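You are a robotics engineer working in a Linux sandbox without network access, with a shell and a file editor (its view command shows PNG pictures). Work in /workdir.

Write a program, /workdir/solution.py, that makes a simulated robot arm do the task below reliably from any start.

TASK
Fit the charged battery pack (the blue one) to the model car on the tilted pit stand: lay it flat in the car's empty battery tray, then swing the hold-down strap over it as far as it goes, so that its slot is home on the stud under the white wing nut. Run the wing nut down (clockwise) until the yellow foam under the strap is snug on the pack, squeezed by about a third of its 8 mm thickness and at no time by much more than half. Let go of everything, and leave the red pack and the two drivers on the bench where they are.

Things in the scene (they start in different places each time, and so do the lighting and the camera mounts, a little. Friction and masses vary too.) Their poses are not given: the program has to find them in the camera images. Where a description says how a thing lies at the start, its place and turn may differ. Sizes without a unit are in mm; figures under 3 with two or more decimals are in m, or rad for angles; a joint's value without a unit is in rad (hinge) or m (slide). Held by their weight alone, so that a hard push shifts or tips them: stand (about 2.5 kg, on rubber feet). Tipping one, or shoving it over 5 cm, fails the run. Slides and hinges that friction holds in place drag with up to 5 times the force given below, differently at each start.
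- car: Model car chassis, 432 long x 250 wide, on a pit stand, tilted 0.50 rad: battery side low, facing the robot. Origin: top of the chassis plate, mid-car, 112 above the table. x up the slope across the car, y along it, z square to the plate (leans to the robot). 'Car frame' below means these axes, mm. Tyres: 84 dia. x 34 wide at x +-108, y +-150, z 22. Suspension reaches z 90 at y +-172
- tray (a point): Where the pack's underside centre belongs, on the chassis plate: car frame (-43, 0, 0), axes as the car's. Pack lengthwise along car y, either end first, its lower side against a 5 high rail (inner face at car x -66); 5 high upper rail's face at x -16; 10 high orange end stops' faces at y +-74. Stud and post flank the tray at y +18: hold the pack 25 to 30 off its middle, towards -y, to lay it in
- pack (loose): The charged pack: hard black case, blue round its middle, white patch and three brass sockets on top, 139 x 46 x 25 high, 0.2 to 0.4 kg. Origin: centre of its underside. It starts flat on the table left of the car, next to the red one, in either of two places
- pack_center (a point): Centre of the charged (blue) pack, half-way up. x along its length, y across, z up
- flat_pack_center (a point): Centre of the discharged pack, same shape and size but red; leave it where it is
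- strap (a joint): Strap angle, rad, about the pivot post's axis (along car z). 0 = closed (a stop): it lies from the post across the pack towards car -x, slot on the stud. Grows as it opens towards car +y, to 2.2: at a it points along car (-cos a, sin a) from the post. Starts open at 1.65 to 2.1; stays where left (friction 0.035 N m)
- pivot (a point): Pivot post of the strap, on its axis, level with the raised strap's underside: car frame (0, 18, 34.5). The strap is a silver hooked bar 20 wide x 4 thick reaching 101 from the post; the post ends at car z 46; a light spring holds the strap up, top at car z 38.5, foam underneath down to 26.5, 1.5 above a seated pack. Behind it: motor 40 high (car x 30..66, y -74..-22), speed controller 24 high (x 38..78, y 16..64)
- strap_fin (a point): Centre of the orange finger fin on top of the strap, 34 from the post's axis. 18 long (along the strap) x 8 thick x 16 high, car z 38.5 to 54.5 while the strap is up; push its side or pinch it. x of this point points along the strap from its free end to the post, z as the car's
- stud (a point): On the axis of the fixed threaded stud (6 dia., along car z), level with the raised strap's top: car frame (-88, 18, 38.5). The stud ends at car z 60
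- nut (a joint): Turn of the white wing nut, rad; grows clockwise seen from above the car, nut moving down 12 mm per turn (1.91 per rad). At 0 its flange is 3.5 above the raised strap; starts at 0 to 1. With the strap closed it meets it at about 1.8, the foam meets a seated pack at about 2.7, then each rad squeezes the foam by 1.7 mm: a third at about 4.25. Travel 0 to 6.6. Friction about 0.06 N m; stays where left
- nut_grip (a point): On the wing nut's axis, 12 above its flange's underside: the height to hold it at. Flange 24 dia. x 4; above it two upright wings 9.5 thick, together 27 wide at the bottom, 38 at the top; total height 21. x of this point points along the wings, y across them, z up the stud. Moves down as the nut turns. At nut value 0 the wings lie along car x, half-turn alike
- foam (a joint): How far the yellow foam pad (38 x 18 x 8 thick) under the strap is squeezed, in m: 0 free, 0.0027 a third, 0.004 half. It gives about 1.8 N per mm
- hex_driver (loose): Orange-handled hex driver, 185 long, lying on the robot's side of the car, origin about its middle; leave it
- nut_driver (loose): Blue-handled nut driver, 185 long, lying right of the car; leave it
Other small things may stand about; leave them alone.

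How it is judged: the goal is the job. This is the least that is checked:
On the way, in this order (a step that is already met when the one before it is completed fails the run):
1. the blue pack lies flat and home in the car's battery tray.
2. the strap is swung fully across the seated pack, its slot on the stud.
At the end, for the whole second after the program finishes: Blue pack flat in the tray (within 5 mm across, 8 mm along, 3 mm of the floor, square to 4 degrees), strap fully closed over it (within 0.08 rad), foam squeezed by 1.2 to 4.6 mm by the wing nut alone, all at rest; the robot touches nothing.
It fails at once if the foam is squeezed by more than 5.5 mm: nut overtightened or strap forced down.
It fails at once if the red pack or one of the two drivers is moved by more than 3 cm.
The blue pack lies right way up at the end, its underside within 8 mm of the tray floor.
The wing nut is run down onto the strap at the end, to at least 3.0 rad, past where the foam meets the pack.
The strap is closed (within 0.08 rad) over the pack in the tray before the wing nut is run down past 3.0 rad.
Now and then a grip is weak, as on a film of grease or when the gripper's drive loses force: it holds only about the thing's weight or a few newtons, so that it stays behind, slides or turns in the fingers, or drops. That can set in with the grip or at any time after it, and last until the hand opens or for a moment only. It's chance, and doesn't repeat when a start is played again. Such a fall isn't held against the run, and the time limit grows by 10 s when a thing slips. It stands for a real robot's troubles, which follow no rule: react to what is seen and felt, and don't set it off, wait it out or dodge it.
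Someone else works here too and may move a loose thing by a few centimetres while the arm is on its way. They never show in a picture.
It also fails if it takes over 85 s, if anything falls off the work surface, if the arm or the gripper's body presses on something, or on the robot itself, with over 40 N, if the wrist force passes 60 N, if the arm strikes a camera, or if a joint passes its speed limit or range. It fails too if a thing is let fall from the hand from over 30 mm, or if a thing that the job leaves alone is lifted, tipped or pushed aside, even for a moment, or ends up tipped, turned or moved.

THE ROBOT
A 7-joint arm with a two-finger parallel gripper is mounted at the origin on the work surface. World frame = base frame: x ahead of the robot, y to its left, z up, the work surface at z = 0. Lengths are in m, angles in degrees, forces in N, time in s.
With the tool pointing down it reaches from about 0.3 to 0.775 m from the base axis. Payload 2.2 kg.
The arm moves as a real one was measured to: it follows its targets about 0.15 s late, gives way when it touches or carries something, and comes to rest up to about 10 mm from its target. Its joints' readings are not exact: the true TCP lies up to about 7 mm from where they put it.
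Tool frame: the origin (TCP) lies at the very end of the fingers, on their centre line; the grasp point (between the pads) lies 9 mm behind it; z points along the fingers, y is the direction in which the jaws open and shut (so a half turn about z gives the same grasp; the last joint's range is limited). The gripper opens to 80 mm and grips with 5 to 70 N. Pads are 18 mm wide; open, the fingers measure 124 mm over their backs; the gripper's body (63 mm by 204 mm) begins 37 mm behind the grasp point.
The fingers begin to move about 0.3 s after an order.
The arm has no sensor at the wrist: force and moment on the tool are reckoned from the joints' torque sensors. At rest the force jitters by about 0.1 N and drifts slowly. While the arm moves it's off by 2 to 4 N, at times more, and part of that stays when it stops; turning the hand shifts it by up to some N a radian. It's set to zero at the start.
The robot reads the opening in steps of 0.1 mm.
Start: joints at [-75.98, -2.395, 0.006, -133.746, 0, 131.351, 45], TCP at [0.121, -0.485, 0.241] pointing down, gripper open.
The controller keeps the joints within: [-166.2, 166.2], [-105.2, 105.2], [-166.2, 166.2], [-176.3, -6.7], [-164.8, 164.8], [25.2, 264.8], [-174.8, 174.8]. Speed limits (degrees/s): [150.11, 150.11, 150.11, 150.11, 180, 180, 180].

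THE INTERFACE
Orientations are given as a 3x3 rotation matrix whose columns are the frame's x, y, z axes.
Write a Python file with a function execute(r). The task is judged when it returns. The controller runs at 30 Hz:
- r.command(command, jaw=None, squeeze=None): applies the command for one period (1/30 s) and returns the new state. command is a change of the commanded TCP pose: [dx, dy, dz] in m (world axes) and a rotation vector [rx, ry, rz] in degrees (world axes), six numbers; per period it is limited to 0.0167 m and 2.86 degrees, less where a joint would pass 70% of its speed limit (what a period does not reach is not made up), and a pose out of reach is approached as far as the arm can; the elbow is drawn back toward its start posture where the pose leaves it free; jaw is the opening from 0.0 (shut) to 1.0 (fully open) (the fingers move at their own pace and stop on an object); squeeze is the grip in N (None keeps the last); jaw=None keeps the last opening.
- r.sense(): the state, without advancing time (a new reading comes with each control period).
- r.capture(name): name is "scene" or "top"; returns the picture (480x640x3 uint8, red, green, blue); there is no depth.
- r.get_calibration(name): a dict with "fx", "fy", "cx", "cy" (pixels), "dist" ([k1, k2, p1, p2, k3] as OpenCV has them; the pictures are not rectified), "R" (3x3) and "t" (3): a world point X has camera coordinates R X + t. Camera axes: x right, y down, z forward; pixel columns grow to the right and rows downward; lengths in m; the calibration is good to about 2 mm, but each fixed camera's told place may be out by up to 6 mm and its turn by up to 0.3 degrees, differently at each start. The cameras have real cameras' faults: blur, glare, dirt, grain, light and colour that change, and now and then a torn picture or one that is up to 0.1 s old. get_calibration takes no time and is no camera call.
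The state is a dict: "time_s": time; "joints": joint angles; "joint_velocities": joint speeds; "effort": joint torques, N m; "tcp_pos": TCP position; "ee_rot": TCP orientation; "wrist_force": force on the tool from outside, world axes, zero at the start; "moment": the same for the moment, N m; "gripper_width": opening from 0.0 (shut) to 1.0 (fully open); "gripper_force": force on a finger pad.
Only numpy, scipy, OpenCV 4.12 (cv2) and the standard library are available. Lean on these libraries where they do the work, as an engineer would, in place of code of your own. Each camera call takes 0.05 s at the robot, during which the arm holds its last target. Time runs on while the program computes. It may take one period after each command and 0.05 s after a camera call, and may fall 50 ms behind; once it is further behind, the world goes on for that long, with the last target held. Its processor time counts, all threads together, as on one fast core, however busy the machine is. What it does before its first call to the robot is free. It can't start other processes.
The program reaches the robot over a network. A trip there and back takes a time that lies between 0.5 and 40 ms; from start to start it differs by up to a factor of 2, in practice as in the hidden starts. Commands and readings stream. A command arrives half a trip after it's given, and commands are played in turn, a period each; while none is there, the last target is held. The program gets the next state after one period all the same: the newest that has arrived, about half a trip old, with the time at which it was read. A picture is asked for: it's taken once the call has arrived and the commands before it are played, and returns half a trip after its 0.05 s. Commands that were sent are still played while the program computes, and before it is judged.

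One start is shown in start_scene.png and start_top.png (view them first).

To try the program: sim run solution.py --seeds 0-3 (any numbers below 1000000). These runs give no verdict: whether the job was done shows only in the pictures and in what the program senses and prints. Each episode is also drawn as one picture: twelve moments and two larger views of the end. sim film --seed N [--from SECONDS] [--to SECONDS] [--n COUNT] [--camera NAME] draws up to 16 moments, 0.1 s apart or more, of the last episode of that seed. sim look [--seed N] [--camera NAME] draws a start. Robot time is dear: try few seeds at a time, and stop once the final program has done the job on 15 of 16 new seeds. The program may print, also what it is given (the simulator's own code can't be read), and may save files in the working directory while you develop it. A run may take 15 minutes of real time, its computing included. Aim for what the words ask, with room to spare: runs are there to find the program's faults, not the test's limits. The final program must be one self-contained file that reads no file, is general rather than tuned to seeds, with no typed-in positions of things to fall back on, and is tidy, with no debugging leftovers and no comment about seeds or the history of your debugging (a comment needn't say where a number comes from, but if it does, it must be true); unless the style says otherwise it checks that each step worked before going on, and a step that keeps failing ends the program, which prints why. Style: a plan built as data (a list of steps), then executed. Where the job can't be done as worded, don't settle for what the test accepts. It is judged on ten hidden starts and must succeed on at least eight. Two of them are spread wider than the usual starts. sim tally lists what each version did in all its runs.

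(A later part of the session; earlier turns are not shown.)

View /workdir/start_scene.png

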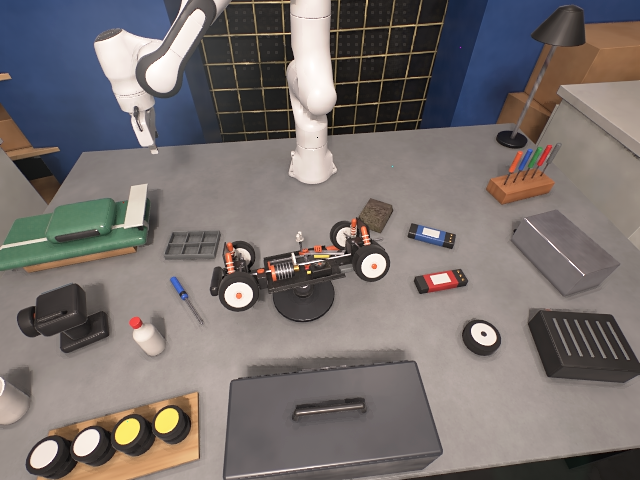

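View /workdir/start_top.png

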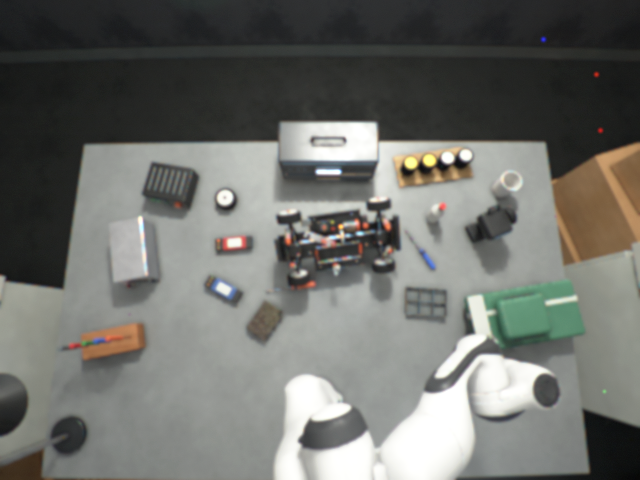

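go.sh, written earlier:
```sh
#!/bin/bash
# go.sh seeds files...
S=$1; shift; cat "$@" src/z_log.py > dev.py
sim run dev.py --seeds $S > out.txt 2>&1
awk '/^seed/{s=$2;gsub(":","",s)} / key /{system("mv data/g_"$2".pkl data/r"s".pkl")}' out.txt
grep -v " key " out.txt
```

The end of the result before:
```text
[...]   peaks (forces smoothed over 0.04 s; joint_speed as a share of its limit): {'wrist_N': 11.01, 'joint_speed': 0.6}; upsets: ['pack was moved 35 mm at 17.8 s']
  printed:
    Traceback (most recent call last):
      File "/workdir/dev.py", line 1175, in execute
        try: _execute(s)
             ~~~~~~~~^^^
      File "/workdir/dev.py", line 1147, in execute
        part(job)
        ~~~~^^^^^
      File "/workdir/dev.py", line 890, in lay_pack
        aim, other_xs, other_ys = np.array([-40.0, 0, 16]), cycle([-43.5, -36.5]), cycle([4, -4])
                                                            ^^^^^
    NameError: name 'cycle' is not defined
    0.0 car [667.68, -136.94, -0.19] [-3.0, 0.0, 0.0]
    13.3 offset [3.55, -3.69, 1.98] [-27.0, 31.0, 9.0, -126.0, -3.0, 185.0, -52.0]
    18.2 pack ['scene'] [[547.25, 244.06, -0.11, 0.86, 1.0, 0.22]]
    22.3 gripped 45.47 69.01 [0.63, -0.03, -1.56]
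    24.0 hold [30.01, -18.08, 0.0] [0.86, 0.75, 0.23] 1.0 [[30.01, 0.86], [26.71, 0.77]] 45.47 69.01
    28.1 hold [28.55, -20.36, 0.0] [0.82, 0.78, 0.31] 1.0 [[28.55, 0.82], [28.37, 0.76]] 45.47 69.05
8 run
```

```bash
cd /workdir; sed -i 's/from itertools import product/from itertools import cycle, product/' src/a_vision.py
cat > lint.py <<'E'
import sys,dis,builtins,re
src=open(sys.argv[1]).read();c=compile(src,'x','exec');G={};exec(c,G);bad=set()
def w(c):
    for i in dis.get_instructions(c):
        if i.opname=='LOAD_GLOBAL' and i.argval not in G and not hasattr(builtins,i.argval):bad.add(i.argval)
    [w(k) for k in c.co_consts if hasattr(k,'co_code')]
w(c)
for n in set(re.findall(r'(?:self|arm)\.(\w+)',src)):
    if not re.search(r'def %s\(|self\.%s\b[\w\., ]* =[^=]'%(n,n),src) and n not in('pos','rot'):bad.add(n)
if bad:print('UNDEFINED',bad);sys.exit(1)
if len(sys.argv)>2:print('unused',[n for n in set(list(G)+re.findall(r'def (\w+)',src)) if len(re.findall(r'\b%s\b'%n,src))==1])
E
sed -i 's/^sim run/python3 lint.py dev.py || exit\nsim run/' go.sh; grep -E "^seed|touch" out.txt | cut -c1-50 | head -32 | paste - - - - | cut -c1-8,50-; python3 tail.py 11 11.5 12.6 2 c
cat > hs.py <<'E'
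from off import *
from util import save
T=[]
for s in map(int,sys.argv[1].split(',')):
    V=views(s);v=[v for v in V if v.name=='scene' and 42<v.arm.opening<49 and v.arm.pad_force>3 and v.arm.pose.rot[2,2]>-.95][0]
    T.append(cv2.resize(cv2.getRectSubPix(v.image*170,(84,50),tuple(v.project(v.arm.pose.pos+[0,30,0]))),None,fx=5,fy=5,interpolation=cv2.INTER_CUBIC))
save('pics/a.png',np.vstack([np.hstack(T[i:i+4]) for i in range(0,len(T),4)]))
E
python3 hs.py 0,7,12,14,15,16,17,13
```

View /workdir/pics/a.png

```text
seed 11:w	    9.2 touch [-39.01, -48.1, -1.34]	    11.0 touch [-38.55, -60.23, 1.78]	    12.3 touch [-47.88, -53.54, 3.37]
seed 12:w	    9.3 touch [-39.22, -48.47, 1.76]	    11.4 touch [-39.05, -64.6, 5.14]	    13.4 touch [-49.34, -59.22, 5.6]
seed 13:w	    9.4 touch [-39.57, -47.56, 1.42]	    11.7 touch [-38.75, -66.85, 4.9]	    13.5 touch [-48.19, -60.85, 5.36]
seed 14:r	    10.1 touch [-39.41, -48.04, 1.02]	    12.7 touch [-38.85, -70.67, 5.64]	    13.9 touch [-47.72, -64.35, 3.7]
seed 15:w	    9.2 touch [-39.05, -48.37, 0.64]	    11.5 touch [-38.9, -64.67, 4.21]	    13.3 touch [-47.45, -59.43, 4.64]
seed 16:w	    9.4 touch [-39.16, -48.19, 1.45]	    11.6 touch [-39.21, -65.06, 6.45]	    13.2 touch [-48.9, -58.31, 4.27]
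seed 17:w	    9.7 touch [-39.31, -47.88, 0.59]	    12.2 touch [-38.86, -69.92, 5.22]	    13.3 touch [-46.67, -63.99, 3.13]
seed 18:w	    9.2 touch [-39.59, -48.02, 1.98]	    11.6 touch [-38.56, -68.69, 7.27]	    13.3 touch [-48.15, -61.69, 4.35]
11.54 [-41.  -53.   -4.1] [-38.9 -54.1   1.9] [ 0.3  0.1 -0.5] 0.0 0.4 [   0   16   -7 -156    1  200  -41]
11.61 [-42.4 -53.4  -3.8] [-38.8 -53.7   1.9] [ 0.1  0.4 -0.4] 0.0 0.4 [   0   16   -7 -156    1  200  -41]
11.68 [-43.8 -53.5  -3.7] [-38.7 -53.9   2. ] [ 0.1  0.4 -0.3] 0.0 0.4 [   0   16   -7 -156    1  200  -41]
11.74 [-45.  -53.6  -3.8] [-38.7 -54.1   2.2] [ 0.2  0.5 -0.3] 0.0 0.4 [   0   16   -7 -156    1  200  -41]
11.81 [-46.2 -53.6  -4. ] [-39.7 -54.2   2.5] [1.  1.5 0.9] 0.0 0.4 [   0   16   -7 -157    1  201  -41]
11.88 [-47.3 -53.5  -4.3] [-41.2 -54.3   2.8] [0.6 0.9 0. ] 0.0 0.4 [   0   16   -7 -157    1  201  -41]
11.94 [-48.3 -53.5  -4.7] [-42.7 -54.3   3. ] [1.6 1.6 0.1] 0.0 0.4 [   0   16   -7 -157    1  201  -41]
12.01 [-49.2 -53.4  -5. ] [-44.  -54.2   3.2] [2.  1.7 1. ] 0.0 0.4 [   0   16   -7 -157    2  201  -41]
12.07 [-50.1 -53.4  -5.4] [-44.9 -54.    3.4] [1.7 2.5 0.8] 0.0 0.4 [   0   16   -7 -157    2  202  -41]
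12.14 [-51.1 -53.5  -5.7] [-45.8 -53.8   3.5] [2.1 1.7 0.7] 0.0 0.4 [   0   16   -7 -158    2  202  -41]
12.21 [-52.1 -53.6  -6. ] [-46.6 -53.7   3.5] [1.7 1.2 1.1] 0.0 0.4 [   0   16   -7 -158    2  202  -41]
12.28 [-53.2 -53.7  -6.1] [-47.5 -53.6   3.4] [1.7 1.4 0.8] 0.1 0.4 [   0   16   -7 -158    2  202  -41]
12.34 [-49.8 -53.   -2.3] [-47.9 -53.5   3.4] [2.7 1.1 1.3] 0.4 0.4 [   0   16   -7 -158    2  202  -41]
12.41 [-48.9 -52.8   0.9] [-48.2 -53.6   3.4] [3.2 1.4 2.1] 0.6 0.4 [   0   16   -7 -158    2  202  -41]
12.47 [-47.1 -52.3   2.4] [-48.3 -53.7   3.4] [1.8 2.5 1.7] 0.4 0.4 [   0   16   -7 -158    2  202  -41]
12.54 [-45.5 -51.6   3.9] [-47.6 -54.1   3.6] [ 0.7  1.8 -0. ] 0.0 0.4 [   0   16   -7 -158    2  202  -42]
```

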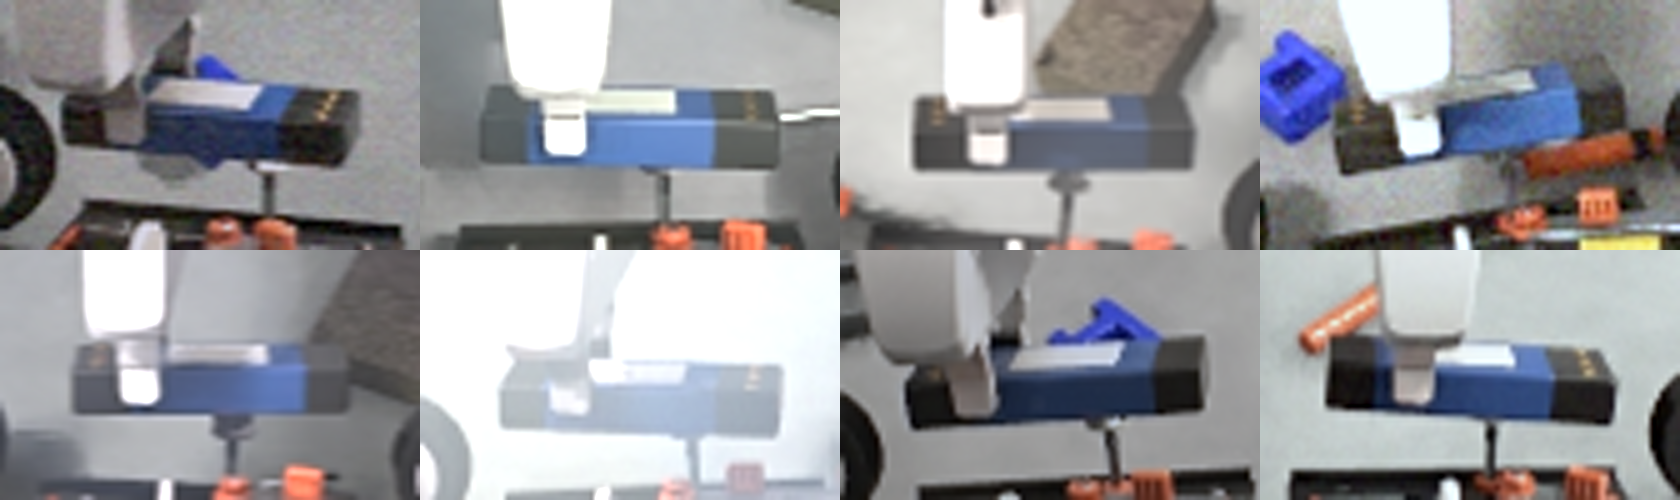

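```bash
cd /workdir; python3 - <<'E'
s=open('src/a_vision.py').read()
s=s.replace("1.5 * (blue - red) / (blue + red + 0.3)]","1.7 * np.clip((blue - red) / (blue + red + 0.3), -0.05, 0.35)]")
s=s.replace("np.ones((7, 7), np.uint8))","np.ones((margin, margin), np.uint8))").replace("    for _ in range(2):\n        pose = pose_of","    margin = 2 * round(2.2 * view.blur) + 1\n    for _ in range(2):\n        pose = pose_of")
s=s.replace("x_scale=3.0, ftol=5e-4, max_nfev=15)","x_scale=3.0, loss=\"soft_l1\", f_scale=0.1, ftol=5e-4, max_nfev=15)").replace("1 - 2 * fit.cost / (seen.var(0).sum() * len(seen) + 1e-9)","1 - fit.fun @ fit.fun / (seen.var(0).sum() * len(seen) + 1e-9)")
s=s.replace("fit.match > 0.55 and fit.visible > 0.45 and fit.blueness > 0.04","fit.match > 0.5 and fit.visible > 0.45 and fit.blueness > 0.025")
open('src/a_vision.py','w').write(s)
s=open('src/b_arm.py').read()
s=s.replace("grid([-22, 22], [-102, 102], [-46])","grid([-19, 19], [-102, 102], [-46])")
open('src/b_arm.py','w').write(s)
s=open('src/c_job.py').read()
a=s.index("        for droops in");b=s.index("    def lift_pack")
s=s[:a]+'''
        def best_fit(droops):
            options = []
            for heading, droop in product((0, np.pi), droops):
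                fit = pitched_pack_fit(view, pads, heading, [*AS_GRIPPED, droop])
                seen = fit.visible > 0.25 and fit.blueness > 0.03
                options.append((seen * (fit.match - 0.07 * (heading != self.heading)), Hold(*fit.values, heading)))
            self.say('hold', *[[m, *h] for m, h in sorted(options)[-2:]], self.arm.opening, self.arm.pad_force)
            return max(options)

        match, hold = best_fit([0.0])
        if match < 0.7 or abs(hold.droop) > 0.15:
            hanging_match, hanging = best_fit([0.3, 0.6, 0.9, 1.25])
            if hanging_match > match + 0.05:
                match, hold = hanging_match, hanging
        return hold if match > 0.45 else None

'''+s[b:]
s=s.replace("TRAVEL_HEIGHT = 255.0 ","AS_GRIPPED = GRIP_OFFSET, -GRIP_HEIGHT - PAD_CENTRE - 1\nTRAVEL_HEIGHT = 255.0 ").replace("self.hold.height, -GRIP_HEIGHT - PAD_CENTRE - 1","self.hold.height, AS_GRIPPED[1]")
s=s.replace("self.hold = hold = self.see_hold()\n        if not (hold and 21 <","self.hold = hold = self.see_hold() or Hold(*AS_GRIPPED, 0.0, self.heading)\n        if not (21 <")
s=s.replace('''        rail = self.touch([-39, end + 6, floor + 2.8], -X, 28)[0]
''','''        rail = self.feel_rail(end + 6, floor)
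''')
s=s.replace("    def feel_tray(",'''    def feel_rail(self, y, floor):
        """The x at which the fingertips meet the lower rail's face, not its top edge or the floor."""
        x, aim = -39, floor + 2.0
        for _ in range(3):
            rail, _, z = self.touch([x, y, aim], -X, 28)
            if 0.6 < z - floor < 4.1:
                return rail
            x, aim = min(rail + 8, -36), aim + 0.6 * (floor + 2.4 - z)
        raise StepFailed("the fingertips keep missing the lower rail")

    def feel_tray(''')
open('src/c_job.py','w').write(s)
E
sed -i 's/range(5)/range(3)/' grab.py; sim run grab.py --seeds 100-139 | grep -E "^seed|key" | grep -v drawn | paste - - | awk '{gsub(":","",$2); system("mv data/g_"$NF".pkl data/s"$2".pkl")}'
cat > t1.py <<'E'
from off import *
class Rp:
    def __init__(s,d):s.d=d;s.i=0
    def sense(s):return s.d['s']
    def get_calibration(s,n):return s.d['cal'][n]
    def capture(s,n):s.i+=1;return s.d['img'][n][s.i%3]
for s in eval(sys.argv[1]):
    J=Job(Rp(pickle.load(open(f'data/s{s}.pkl','rb'))));o=[];J.say=lambda *a:o.extend(np.round(np.array(x,float),2).tolist() if not isinstance(x,str) else x for x in a[1:])
    try:J.find_car();J.find_pack();J.choose_grasp()
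    except StepFailed as e:o.append(e)
    print(s,*o)
E
cat > t2.py <<'E'
from off import *
# replay the in-hand fits of logged runs (frame offsets ignored)
for s in eval(sys.argv[1]):
    V=views(s);v=[v for v in V if v.name=='scene' and 42<v.arm.opening<49 and v.arm.pad_force>3 and v.arm.pose.rot[2,2]>-.95][0]
    t=v.arm.pose;pads=t.child(-8*Z,pointing_down(0 if t.rot[1,0]>0 else np.pi))
    print(s,*[np.r_[f.values,f[1:]] for f in (pitched_pack_fit(v,pads,h,[30,-18,0]) for h in(0,np.pi))])
E
export OMP_NUM_THREADS=1; python3 t2.py "[0,7,12,14,15,16,17]"; python3 t1.py "[9,11,*range(100,140)]" | tr -d "',"
```

```text
0 [ 33.82 -10.68   0.02   0.77   0.71   0.3 ] [ 25.   -10.34   0.03   0.67   0.68   0.3 ]
7 [ 29.45 -16.24   0.06   0.88   0.8    0.31] [ 20.77 -16.2    0.05   0.86   0.8    0.31]
12 [ 29.31 -22.34  -0.     0.65   0.83   0.1 ] [ 28.76 -22.77  -0.     0.74   0.83   0.1 ]
14 [ 41.78 -16.33   0.04   0.7    0.8    0.38] [ 33.91 -16.81   0.03   0.66   0.81   0.38]
15 [ 38.87 -19.18   0.01   0.73   0.86   0.26] [ 31.01 -19.39   0.01   0.75   0.85   0.26]
16 [ 38.07 -26.41   0.04   0.79   0.88   0.1 ] [ 37.65 -26.34   0.04   0.74   0.89   0.1 ]
17 [ 38.14 -21.48   0.01   0.68   0.81   0.33] [ 36.   -21.68   0.     0.74   0.81   0.33]
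9 2.06 0.83 [659.13 -70.73 0.08] [11.5 -2.0 0.0] [scene top] [[453.05 213.34 -3.02 0.82 1.0 0.23] [453.07 210.71 -3.0 0.69 1.0 0.12]] 1.0 78.0 50.5
11 2.08 0.79 [523.33 -25.99 -0.21] [-3.5 4.0 0.0] [top] [[377.78 189.36 -0.5 0.81 0.84 0.1]] 1.0 78.0 45.31
100 1.88 0.68 [555.84 -8.25 -0.21] [-2.0 -9.5 0.0] [] [] the blue pack is not to be seen on the bench
101 2.08 1.24 [571.44 4.4 0.01] [-2.5 -2.5 0.0] [scene top] [[467.98 416.05 -0.51 0.9 1.0 0.29] [468.86 416.59 -0.5 0.89 1.0 0.2]] 1.0 78.0 134.68
102 1.84 1.19 [534.12 12.18 -0.1] [10.0 5.5 0.0] [scene top] [[618.36 304.58 -3.17 0.9 1.0 0.36] [618.98 303.77 -3.15 0.81 1.0 0.17]] 1.0 78.0 0.0
103 1.73 0.95 [559.13 -121.16 0.11] [1.0 16.5 0.0] [scene top] [[355.82 433.38 -0.39 0.9 1.0 0.2] [353.48 435.41 -0.4 0.81 1.0 0.22]] 1.0 78.0 289.81
104 1.99 1.0 [600.0 -82.82 -0.18] [-6.0 0.5 0.0] [scene top] [[347.28 351.07 -1.28 0.88 1.0 0.34] [340.66 351.45 -1.28 0.87 1.0 0.22]] 1.0 60.0 199.25
105 1.73 1.28 [534.9 -119.18 -0.02] [14.0 11.0 0.0] [scene top] [[551.65 382.38 -0.0 0.91 1.0 0.31] [554.8 377.38 -0.0 0.8 1.0 0.11]] 1.0 78.0 175.1
106 1.7 0.96 [587.76 -59.91 -0.04] [3.0 -2.0 0.0] [scene top] [[478.33 399.45 0.76 0.9 1.0 0.27] [480.64 396.27 0.76 0.89 1.0 0.11]] 1.0 78.0 127.94
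107 1.73 0.77 [624.43 -100.91 0.06] [-5.5 -4.5 0.0] [scene top] [[438.42 340.15 -1.47 0.85 1.0 0.28] [437.12 339.66 -1.49 0.79 1.0 0.16]] 1.0 78.0 178.42
108 1.66 1.35 [554.77 -20.51 -0.09] [7.5 -4.0 0.0] [scene top] [[386.36 230.4 0.72 0.91 0.57 0.3] [383.81 229.88 0.72 0.85 1.0 0.16]] 1.0 78.0 0.0
109 1.73 0.84 [644.67 -107.64 -0.1] [-2.5 -14.5 0.0] [scene top] [[645.78 228.06 2.99 0.89 1.0 0.23] [644.09 226.28 3.0 0.84 1.0 0.17]] 1.0 78.0 23.11
110 2.12 1.97 [648.27 -74.23 -0.03] [-13.0 0.0 0.0] [scene top] [[541.56 347.31 -0.58 0.9 1.0 0.26] [533.49 349.54 -0.59 0.9 1.0 0.19]] 1.0 78.0 146.31
111 1.69 0.86 [522.39 -148.77 0.03] [2.5 -8.0 0.0] [scene top] [[386.94 375.12 -2.97 0.88 1.0 0.31] [388.0 374.27 -2.96 0.87 1.0 0.25]] 1.0 78.0 218.61
112 1.87 1.2 [544.07 9.47 -0.21] [-1.0 8.5 0.0] [scene top] [[415.03 296.25 1.81 0.93 0.61 0.38] [409.96 296.76 1.8 0.83 0.99 0.22]] -1.0 78.0 77.7
113 2.09 0.88 [552.69 -72.53 0.01] [10.0 2.0 0.0] [scene top] [[552.82 341.24 2.16 0.86 1.0 0.28] [552.43 339.24 2.14 0.84 1.0 0.2]] 1.0 78.0 140.96
114 1.91 1.02 [659.64 -199.55 0.05] [1.0 -10.5 0.0] [scene top] [[623.18 203.21 1.09 0.92 1.0 0.32] [621.15 198.46 1.1 0.86 1.0 0.19]] 1.0 78.0 87.01
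115 1.69 1.18 [535.69 -146.89 0.09] [-2.0 9.0 0.0] [scene top] [[498.85 365.84 0.55 0.92 1.0 0.24] [494.27 366.23 0.53 0.85 1.0 0.15]] 1.0 78.0 174.9
116 1.9 0.81 [677.23 -79.65 0.14] [-1.5 3.0 0.0] [scene top] [[550.29 323.89 0.01 0.86 1.0 0.13] [549.49 323.3 0.01 0.85 1.0 0.16]] 1.0 78.0 99.62
117 1.78 1.38 [621.37 -149.85 -0.08] [3.0 5.0 0.0] [scene top] [[492.33 356.52 2.62 0.91 1.0 0.32] [493.61 355.81 2.61 0.86 1.0 0.25]] 1.0 78.0 225.1
118 1.73 1.47 [614.05 -30.47 -0.14] [3.5 4.0 0.0] [scene top] [[509.03 249.23 1.0 0.93 0.66 0.04] [511.37 251.1 1.02 0.73 1.0 0.11]] -1.0 78.0 2.35
119 the cars wheels are not to be seen
120 1.96 0.88 [549.48 -35.28 0.03] [0.5 -3.5 0.0] [scene top] [[411.51 261.36 0.81 0.92 0.78 0.31] [409.25 260.49 0.81 0.82 1.0 0.17]] 1.0 78.0 11.98
121 1.99 1.42 [522.5 -196.95 -0.0] [-3.5 -11.0 0.0] [scene top] [[531.51 309.34 -3.03 0.93 1.0 0.31] [530.12 308.72 -3.04 0.86 1.0 0.22]] 1.0 78.0 187.54
122 1.88 1.22 [591.86 -125.36 -0.14] [-6.0 -3.5 0.0] [scene top] [[444.54 206.44 1.73 0.9 1.0 0.2] [438.27 206.91 1.7 0.86 1.0 0.18]] 1.0 78.0 64.6
123 1.99 1.01 [525.37 -130.59 -0.15] [9.0 4.5 0.0] [scene top] [[535.24 332.36 0.28 0.92 1.0 0.19] [529.97 330.06 0.29 0.82 1.0 0.13]] 1.0 78.0 121.59
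124 2.06 1.15 [667.24 44.37 0.06] [12.5 -9.5 0.0] [scene top] [[493.91 368.57 2.25 0.82 0.81 0.23] [494.22 366.44 2.24 0.88 1.0 0.2]] 1.0 78.0 138.14
125 2.0 0.97 [614.65 -139.42 -0.15] [-0.5 3.5 0.0] [scene top] [[510.06 343.54 -0.7 0.89 1.0 0.17] [506.35 344.65 -0.69 0.92 1.0 0.13]] 1.0 78.0 208.91
126 1.66 1.24 [527.59 -15.18 0.15] [2.5 -9.5 0.0] [scene top] [[427.85 323.52 2.61 0.9 0.98 0.3] [425.71 320.35 2.62 0.81 1.0 0.14]] 1.0 78.0 74.52
127 1.85 1.11 [567.49 -67.59 0.13] [9.5 3.5 0.0] [scene top] [[544.84 227.04 2.74 0.92 0.97 0.26] [543.91 225.28 2.75 0.85 0.97 0.17]] 1.0 78.0 0.0
128 the cars wheels are not to be seen
129 1.99 0.84 [550.27 -192.64 0.12] [-2.0 6.0 0.0] [scene top] [[491.12 286.86 2.29 0.9 1.0 0.29] [485.91 286.32 2.3 0.88 1.0 0.21]] 1.0 78.0 205.63
130 1.81 0.96 [599.88 -88.68 -0.06] [8.0 4.0 0.0] [scene top] [[475.55 380.32 -2.49 0.83 1.0 0.17] [475.93 378.08 -2.49 0.86 1.0 0.12]] 1.0 78.0 144.11
131 2.09 0.97 [659.16 -135.1 -0.16] [-9.5 -3.5 0.0] [scene top] [[402.25 344.37 -0.22 0.88 1.0 0.28] [403.42 343.05 -0.21 0.85 1.0 0.2]] 1.0 78.0 246.72
132 1.91 0.94 [633.49 -131.23 0.12] [7.0 0.5 0.0] [scene top] [[402.05 421.41 -2.05 0.91 1.0 0.25] [401.16 418.8 -2.06 0.85 1.0 0.07]] 1.0 78.0 256.85
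133 1.78 0.98 [593.2 8.42 0.0] [0.0 0.0 0.0] [scene top] [[411.45 280.15 -0.52 0.84 0.49 0.28] [410.06 277.89 -0.51 0.86 1.0 0.23]] 1.0 78.0 84.13
134 2.0 1.15 [605.56 -119.91 0.07] [1.5 -7.0 0.0] [scene top] [[552.88 370.37 -1.62 0.9 1.0 0.3] [549.57 372.16 -1.62 0.88 1.0 0.13]] 1.0 63.85 208.21
135 1.69 0.73 [635.51 -93.86 0.16] [-1.0 -6.5 0.0] [scene top] [[545.43 287.68 2.76 0.82 1.0 0.15] [544.73 280.7 2.78 0.85 1.0 0.19]] 1.0 78.0 88.25
136 1.88 0.65 [689.72 -117.06 -0.08] [1.5 6.5 0.0] [scene top] [[449.27 194.99 -0.17 0.85 1.0 0.14] [447.96 195.86 -0.17 0.83 1.0 0.19]] 1.0 78.0 135.15
137 1.82 1.32 [649.66 -76.83 0.02] [1.5 5.5 0.0] [scene top] [[349.97 225.08 -1.48 0.93 1.0 0.31] [347.87 225.46 -1.47 0.8 1.0 0.17]] 1.0 78.0 86.94
138 1.91 1.28 [658.88 -51.73 0.14] [7.0 0.0 0.0] [scene top] [[549.22 277.51 -1.44 0.9 0.86 0.3] [544.27 274.55 -1.49 0.81 1.0 0.13]] 1.0 78.0 59.36
139 1.63 1.15 [550.22 1.98 -0.19] [5.5 -5.0 0.0] [scene top] [[457.19 377.22 1.96 0.92 1.0 0.31] [454.34 371.26 1.98 0.84 1.0 0.15]] 1.0 78.0 153.88
```

```bash
cd /workdir; python3 -c "
from util import *
T=[]
for s in (100,119,128,102,108,118,127,120):
  d=load(s);T.append(np.hstack([crop(d['img'][n][0],d['cal'][n],[.55,.1,.05],w,150,1.7) for n,w in(('scene',300),('top',240))]))
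save('pics/a.png',np.vstack([np.hstack(T[i:i+2]) for i in range(0,8,2)]))"
```

View /workdir/pics/a.png

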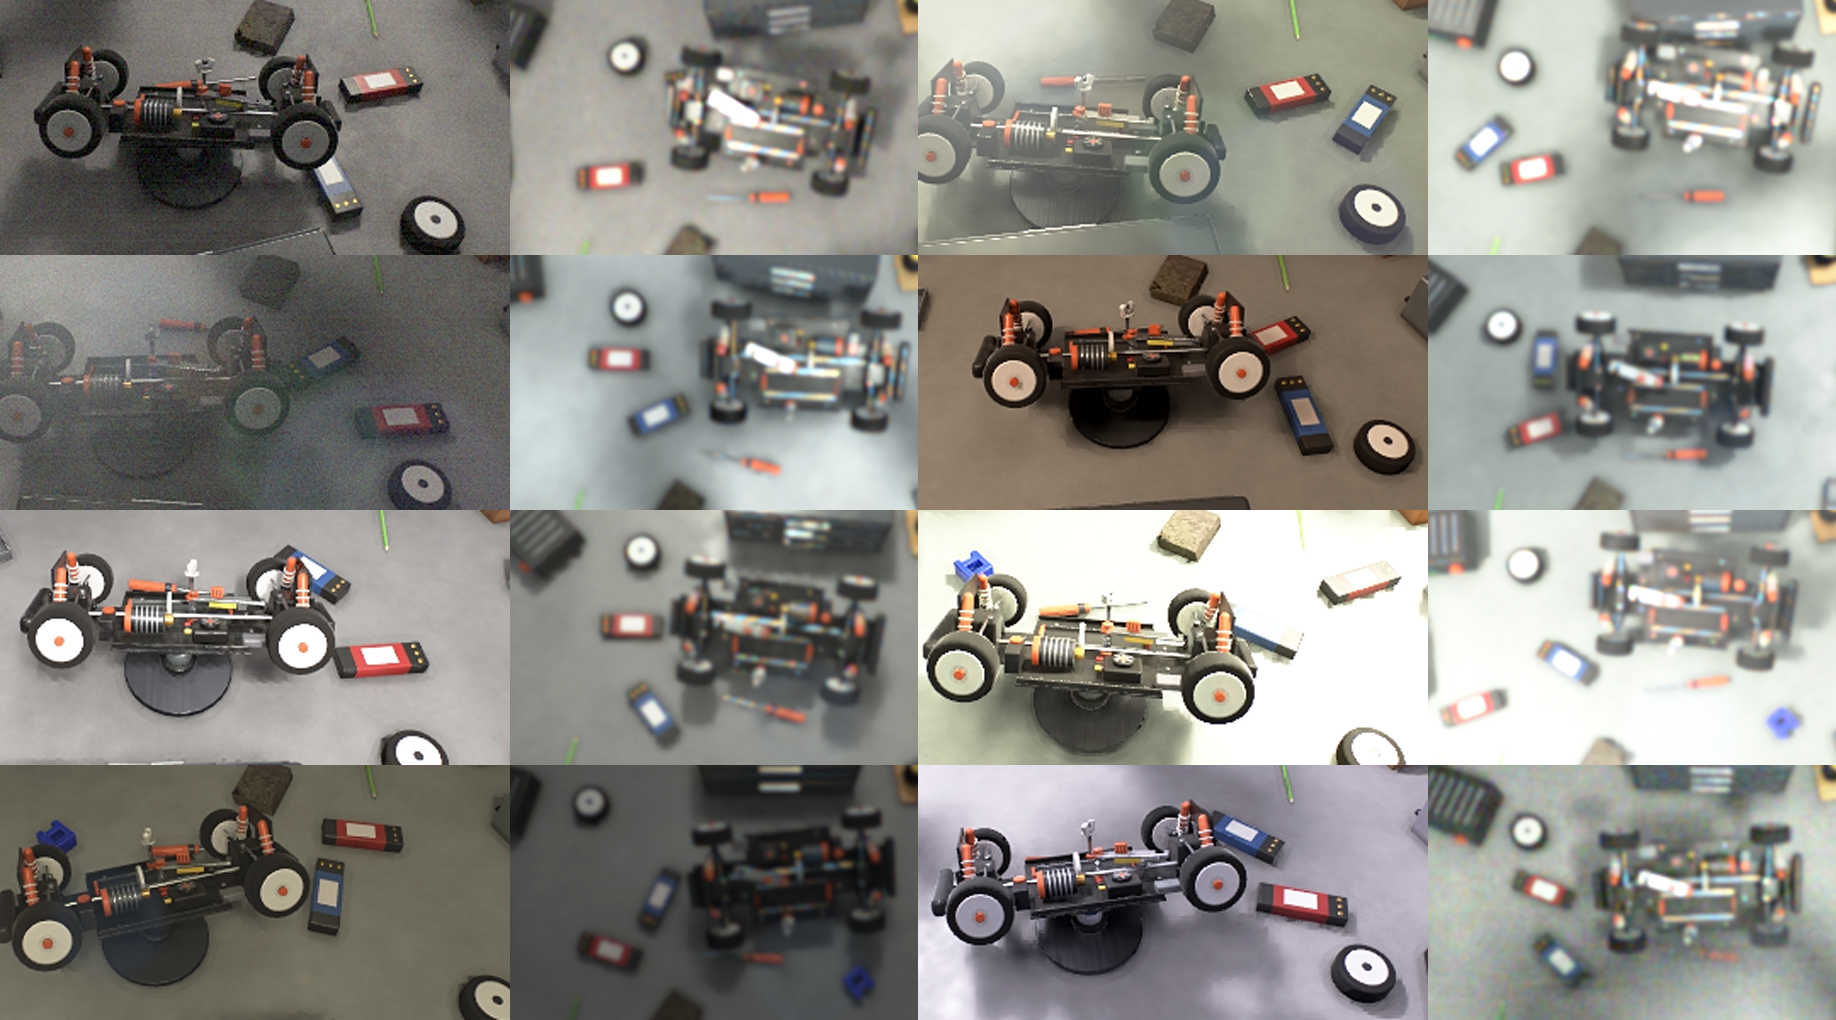

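```bash
cd /workdir; python3 - <<'E'
s=open('src/a_vision.py').read()
a=s.index("    light = np.log(view.feature");b=s.index("        raise StepFailed(\"the car's wheels")
s=s[:a]+'''    light, orange = np.log(view.feature([0, 0.5, 0.5], 1.2) + 0.07), view.feature([1, -1, 0], 1.5)
    rings, hubs = wheel_circles(np.array([21.0, 36.0]), count=10), wheel_circles(np.array([0.0, 19.0]), count=1)
    places = grid(xs, ys, [0])
    best = []
    for yaw in yaws:
        score = 0
        for plane, points in ((light, rings), (orange, hubs)):
            seen = view.sample(plane, car_pose(0, 0, yaw).to_world(points) + places[:, None, None, None])
            step = seen[..., 0] - seen[..., 1]
            score = score + (step / (np.abs(step) + 0.12)).mean(2).min(1)
        best.append((score.max(), *places[score.argmax(), :2], yaw))
    score, *place = max(best)
    DBG.append(score)
    if score < 0.6:
'''+s[b:]
s=s.replace("X, Y, Z =","DBG=[]\nX, Y, Z =")
s=s.replace("grid(np.linspace(-60, 60, 9), np.linspace(-216, 216, 28), [-4, 22])","grid(np.linspace(-55, 55, 9), np.linspace(-216, 216, 28), [-4, 22])")
s=s.replace('''        maps.append((flat[..., 1].copy(), np.clip(hue * (flat[..., 2] - flat[..., 0]), 0, 0.4)))''','''        shown = 1 - cv2.remap(view.hidden, pixels, None, cv2.INTER_NEAREST)
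        maps.append((flat[..., 1].copy(), shown * np.clip(hue * (flat[..., 2] - flat[..., 0]), 0, 0.4)))''')
open('src/a_vision.py','w').write(s)

s=open('src/b_arm.py').read()
s=s.replace("HAND_HALF_SIZE = np.array([32.0, 102.0])\n","")
s=s.replace("\n\nclass Arm:",'''

def hand_clearance(tool, points):
    """How far the nearest of `points` is from the fingers, the hand's body and the wrist; negative if inside."""
    x, y, z = tool.to_local(points).T
    x, y = np.abs(x), np.abs(y)
    beyond = np.array([[x - 11, y - 62, np.abs(z + 23) - 23],
                       [x - np.interp(-z, [46, 112], [22, 32]), y - 102, np.abs(z + 79) - 33],
                       [np.hypot(x, y) - 50, z + 112, -z - 330]])
    return (np.linalg.norm(np.maximum(beyond, 0), axis=1) + np.minimum(beyond.max(1), 0)).min()


class Arm:''')
open('src/b_arm.py','w').write(s)

s=open('src/c_job.py').read()
a=s.index("    def choose_grasp");b=s.index("    def close_on_pack")
s=s[:a]+'''    def choose_grasp(self):
        """Pick the grasp and the way in that clear the car and the red pack and suit the wrist.

        Close to the car it may help to hold the pack nearer its end, to lean the hand or to come in aslant.
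        """
        car = np.vstack(CAR_SOLIDS)
        car = self.car.to_world(car[car[:, 1] * self.car.to_local(self.pack.pos)[1] > 0])
        red = self.red_pack.to_world(PACK_FOOTPRINT)
        away = (self.pack.pos - self.car.pos) * [1, 1, 0]
        away /= np.linalg.norm(away)
        options = []
        for heading, along, lean in product((0, np.pi), GRIP_OFFSET + np.array([0, 11, 22]), (0, 0.2, 0.4)):
            pads = self.pack.child(np.zeros(3), turn(heading * Z)).child([-along, 0, PADS_HEIGHT], turn(-lean * Y))
            tool = self.tool_at(pads, 1)
            beside, across, _ = np.abs(tool.to_local(red)).T
            room = 2 * (across[beside < 22].min(initial=100) - TIP_HALF_THICKNESS - 12)
            for slant in (0, 50, 110):
                entry = tool.to_world(-150 * Z) + slant * away
                way = [tool.pos, *np.linspace(tool.to_world(-32 * Z), entry, 4), entry + 90 * Z]
                clearance = min(hand_clearance(Pose(place, tool.rot), car) for place in way)
                cost = (0.5 * max(20 - clearance, 0) + 2 * max(9 - clearance, 0) + 0.3 * max(62 - room, 0)
                        + 0.15 * (along - GRIP_OFFSET) + 11 * lean + 0.005 * slant)
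                for facing in (1, -1):
                    _, twist, wrist = self.arm.turns_to(self.tool_at(pads, facing))
                    options.append((cost + 0.6 * abs(twist) + 3 * (facing < 0) + 100 * (abs(wrist) > 2.7), clearance,
                                    Grasp(self.tool_at(pads, facing), entry, facing, np.clip(room, 60, 78),
                                          Hold(along, -PADS_HEIGHT - 1, lean, heading))))
                if clearance > 20:
                    break
        _, clearance, self.grasp = min(options, key=lambda option: option[0])
        self.hold = self.grasp.hold
        self.say('grasp', self.grasp.facing, self.grasp.opening, clearance, self.hold, (self.grasp.entry - self.grasp.tool.pos).round())
        self.arm.set_jaws(self.grasp.opening)

    def approach_pack(self):
        """Hover over the pack and look again, as someone may have moved it meanwhile."""
        arm = self.arm

        def go_to_entry(near):
            self.choose_grasp()
            entry = Pose(self.grasp.entry, self.grasp.tool.rot)
            distance = np.linalg.norm(entry.pos - arm.goal.pos)
            if distance > 45 or abs(arm.turns_to(entry)[1]) > 0.4:
                self.travel(entry)
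                arm.move(entry)
            elif distance > near:
                arm.move(entry)

        go_to_entry(0)
        arm.settle(2.5, 0.3)
        if not self.spot_pack(self.pack.pos[:2], (90, 90)):
            self.travel(Pose(turn(-0.6 * Z) @ arm.goal.pos, turn(-0.6 * Z) @ arm.goal.rot))
            arm.settle(2.5, 0.3)
            self.find_pack()
        go_to_entry(10)

'''+s[b:]
s=s.replace("        def go_to_entry(near):","        def go_to_entry():").replace("distance > near","distance > 10").replace("go_to_entry(0)","go_to_entry()").replace("go_to_entry(10)","go_to_entry()")
s=s.replace('''GRIP_OFFSET, GRIP_HEIGHT = 30.0, 9.0                # the TCP from the pack's middle and above its underside''','''GRIP_OFFSET, PADS_HEIGHT = 30.0, 17.0               # the pads' centre from the pack's middle and above its underside''').replace("AS_GRIPPED = GRIP_OFFSET, -GRIP_HEIGHT - PAD_CENTRE - 1\n","")
a=s.index("# How the pack lies");b=s.index("\n\ndef upright")
s=s[:a]+'''# How the pack lies in the fingers: its middle and its underside from the pads' centre, how far its
# long end droops, and which end has the sockets (0: the long one, pi: the short one).
Hold = namedtuple("Hold", "along height droop heading")
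# The tool's pose on the pack, where it comes in from, which way along its x axis the long end
# points (1 or -1), the jaws' opening and the hold that should result.
Grasp = namedtuple("Grasp", "tool entry facing opening hold")
'''+s[b:]
a=s.index("        self.grasp = None ");b=s.index("        self.nut = 0.5")
s=s[:a]+"        self.grasp = self.hold = self.strap = None\n        self.leaning = False                # whether the hand is over the car, at the car's tilt\n"+s[b:]
a=s.index("    def leaning(self)");b=s.index("    def raised")
s=s[:a]+'''    def sag(self):
        """How far the long end of the pack in the hand, if any, hangs down."""
        return 0.0 if self.pack_gone() else (self.hold.along + PACK_HALF_LENGTH) * np.sin(max(self.hold.droop, 0))

'''+s[b:]
s=s.replace("self.leaning()","self.leaning").replace("            arm.move(above(arm.goal), 140, turn_rate=0.75)\n","            arm.move(above(arm.goal), 140, turn_rate=0.75)\n            self.leaning = False\n").replace("            arm.centre_elbow()\n","            arm.centre_elbow()\n        self.leaning = True\n")
s=s.replace("np.r_[pose.pos[:2], TRAVEL_HEIGHT]","np.r_[pose.pos[:2], TRAVEL_HEIGHT + self.sag()]")
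s=s.replace("self.close_on_pack(self.grasp)","self.close_on_pack(self.grasp.tool)").replace("if skew > 0.022 else","if skew > 0.022 and not self.hold.droop else")
s=s.replace('''        return tool.child(-PAD_CENTRE * Z, pointing_down(0 if self.facing > 0 else np.pi))
''','''        return tool.child(-PAD_CENTRE * Z, pointing_down(np.arccos(self.grasp.facing)))

    @staticmethod
    def tool_at(pads, facing):
        return pads.child(-PAD_CENTRE * Z, pointing_down(np.arccos(facing)))
''')
s=s.replace("[*AS_GRIPPED, droop])","[known.along, known.height, droop])").replace("options.append((seen * (fit.match - 0.07 * (heading != self.heading)), Hold","surprise = 0.06 * (heading != known.heading) + 0.006 * np.clip(abs(fit.values[0] - known.along) - 2, 0, 8)\n                options.append((seen * (fit.match - surprise), Hold")
s=s.replace('''        """How the pack lies in the fingers, or None if the scene camera cannot tell."""
        view = self.look_at_car()''','''        """Update how the pack lies in the fingers, if the scene camera can tell."""
        view, known = self.look_at_car(), self.grasp.hold''').replace("best_fit([0.0])","best_fit([known.droop])").replace("abs(hold.droop) > 0.15:","abs(hold.droop - known.droop) > 0.15:").replace("        return hold if match > 0.45 else None\n","        self.hold = hold if match > 0.45 else known\n")
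a=s.index("    def lift_pack");b=s.index("    def carry_pack")
s=s[:a]+'''    def lift_pack(self):
        """Lift the pack the way the hand came in, first drawing it out from under the car if need be."""
        arm, grasp = self.arm, self.grasp
        car = KDTree(self.car.to_world(np.vstack(CAR_SOLIDS))[:, :2])
        red = KDTree(self.red_pack.to_world(PACK_FOOTPRINT)[:, :2])
        pack = self.pack.to_world(PACK_FOOTPRINT)[::2, :2]

        def crowding(shift):
            to_car = car.query(pack + shift[:2], distance_upper_bound=20)[0].min()
            to_red = red.query(pack + shift[:2], distance_upper_bound=25)[0].min()
            return max(20 - to_car, 0) + shift.any() * max(25 - to_red, 0) + 0.1 * np.linalg.norm(shift)

        shift = np.zeros(3)
        if crowding(shift):
            shift = min(grid(np.arange(-60, 61, 12), np.arange(-60, 61, 12), [0]), key=crowding)
            self.say('draw out', shift)
        way = [(arm.goal.pos + shift + 7 * Z, 70)] if shift.any() else []
        if np.linalg.norm((grasp.entry - grasp.tool.pos)[:2]) > 10:
            way += [(grasp.tool.to_world(-36 * Z) + shift, 100), (grasp.entry + shift, 200)]
        way.append((np.r_[(grasp.entry + shift)[:2], TRAVEL_HEIGHT - 10 + self.sag()], 220))
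        if any(arm.move(Pose(place, arm.goal.rot), speed, self.pack_gone) for place, speed in way):
            raise StepFailed("the pack slipped out of the fingers")
        arm.wait(0.25)

    def check_pack_level(self):
        self.see_hold()
        if self.hold.droop > self.grasp.hold.droop + 0.3:
            raise StepFailed("the pack has turned in the fingers")

    def over_tray(self):
        place = [-41, -self.grasp.hold.along, WORK_HEIGHT + max(8, 0.7 * self.sag())]
        return self.car.child(place, pointing_down(self.grasp.facing * np.pi / 2))

'''+s[b:]
a=s.index("        self.hold = hold = self.see_hold()");b=s.index("    # ---- laying it in")
s=s[:a]+'''        self.see_hold()
        along, height, droop, _ = self.hold
        if not (21 < along < 61 and -28 < height < -11 and -0.15 < droop < 0.75):
            raise StepFailed("the pack does not lie well in the fingers")

'''+s[b:]
s=s.replace("AS_GRIPPED[1]","self.grasp.hold.height").replace("        long_end, droop = self.hold.along + PACK_HALF_LENGTH, self.hold.droop\n","        sag = self.sag()\n").replace("long_end * np.sin(droop) > 5:   ","sag > 5 and sag < 12:").replace("            droop = 0.0\n","            sag = 0.0\n            arm.set_jaws(0, 70)\n")
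s=s.replace("car.to_world(aim) -","car.to_world(aim + 0.8 * sag * Z) -").replace("                arm.creep(down, aim[2] + 12, pressed_home)","                arm.creep(down, aim[2] + sag + 12, pressed_home, 15 + 0.2 * sag)")
s=s.replace("                arm.settle(1.0, 1.2)\n","                arm.settle(1.0, 1.2)\n                arm.set_jaws(0, 70 if sag < 12 else 30)\n")
# put back
a=s.index("    def put_pack_back");b=s.index("    def retake_from_tray")
s=s[:a]+'''    def put_pack_back(self):
        """Set the pack down where it came from; a hanging end lands first and the hand swings down round it."""
        arm, reach = self.arm, PACK_HALF_LENGTH + self.hold.along
        spot = upright(Pose(np.r_[self.grasp.entry[:2], self.grasp.tool.pos[2]], self.grasp.tool.rot))
        self.travel(spot)
        arm.move(spot.shifted((self.sag() + 45) * Z), 200)
        arm.wait(0.3)
        arm.creep(-Z, reach + 50, arm.resists(-Z, 6), 40)
        start = arm.goal
        slope = np.arcsin(np.clip((start.pos[2] - spot.pos[2]) / reach, 0, 1))
        long_end = self.pads(start).rot[:, 0]

        def swing(share):
            now = slope * (1 - share)
            return start.shifted(reach * ((np.cos(slope) - np.cos(now)) * long_end + (np.sin(now) - np.sin(slope)) * Z))

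        if slope > 0.05:
            arm.set_jaws(0, 25)
            arm.wait(0.3)
            arm.follow(swing, 0.5 + 2 * slope, arm.resists(-Z, 10))
        arm.work_jaws(62)
        arm.move(arm.goal.shifted(150 * Z), 200)

'''+s[b:]
a=s.index("        self.facing = 1\n        along");b=s.index("        self.rise_from_car(speed=60)")
s=s[:a]+'''        along = GRIP_OFFSET + np.clip(y, 0, 22)
        tool = self.car.child(*flat_pose(x, y, skew).child([0, -along, PADS_HEIGHT - PAD_CENTRE + 5], ALONG_TRAY))
        hold = Hold(along, -PADS_HEIGHT - 1, 0.0, 0 if np.sin(yaw) > 0 else np.pi)
        self.grasp, self.hold = self.grasp._replace(facing=1, hold=hold), hold
        self.arm.set_jaws(66)
        self.lean_in(tool.child(-60 * Z))
        self.close_on_pack(tool)
'''+s[b:]
open('src/c_job.py','w').write(s)
E
cat src/[abc]_*.py > dev.py; python3 lint.py dev.py; sed -i 's/print(s,\*o)/print(s,round(DBG[-1],2),*o[2:])/' t1.py; python3 t1.py "[5,9,11,*range(100,140)]" | tr -d "'," > o1.txt; grep -E "^(100|119|128) " o1.txt; cut -d' ' -f2 o1.txt | sort | head -5 | xargs; grep -v "30.0 -18.0 0.0 .* \[-*0.0 -*0.0 150" o1.txt | sed 's/ .*\]\]//'
```

```text
UNDEFINED {'heading'}
100 1.56 [555.84 -8.25 -0.21] [-2.0 -9.5 0.0] [scene] [[628.67 194.67 0.13 0.83 0.66 0.11]] 1.0 78.0 9.78 [52.0 -18.0 0.4 3.14] [58.0 8.0 138.0]
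119 1.27 [598.56 -72.16 -0.17] [6.0 11.5 0.0] [scene top] [[527.59 438.47 2.33 0.84 1.0 0.24] [525.76 435.01 2.33 0.81 1.0 0.18]] 1.0 78.0 235.18 [30.0 -18.0 0.0 3.14] [0.0 0.0 150.0]
128 1.03 [577.31 -85.21 -0.07] [1.5 -2.5 0.0] [scene top] [[489.78 229.78 -1.14 0.72 0.86 0.14] [484.93 228.18 -1.12 0.89 1.0 0.21]] 1.0 78.0 88.17 [30.0 -18.0 0.0 0.0] [0.0 0.0 150.0]
1.03 1.27 1.32 1.4 1.42
100 1.0 78.0 9.78 [52.0 -18.0 0.4 3.14] [58.0 8.0 138.0]
102 1.0 78.0 21.12 [30.0 -18.0 0.4 0.0] [72.0 47.0 138.0]
108 1.0 78.0 25.14 [52.0 -18.0 0.4 0.0] [-44.0 -38.0 138.0]
118 -1.0 78.0 20.38 [30.0 -18.0 0.2 3.14] [16.0 25.0 147.0]
120 1.0 78.0 21.32 [41.0 -18.0 0.0 3.14] [0.0 0.0 150.0]
127 1.0 78.0 20.3 [52.0 -18.0 0.2 3.14] [-27.0 12.0 147.0]
```

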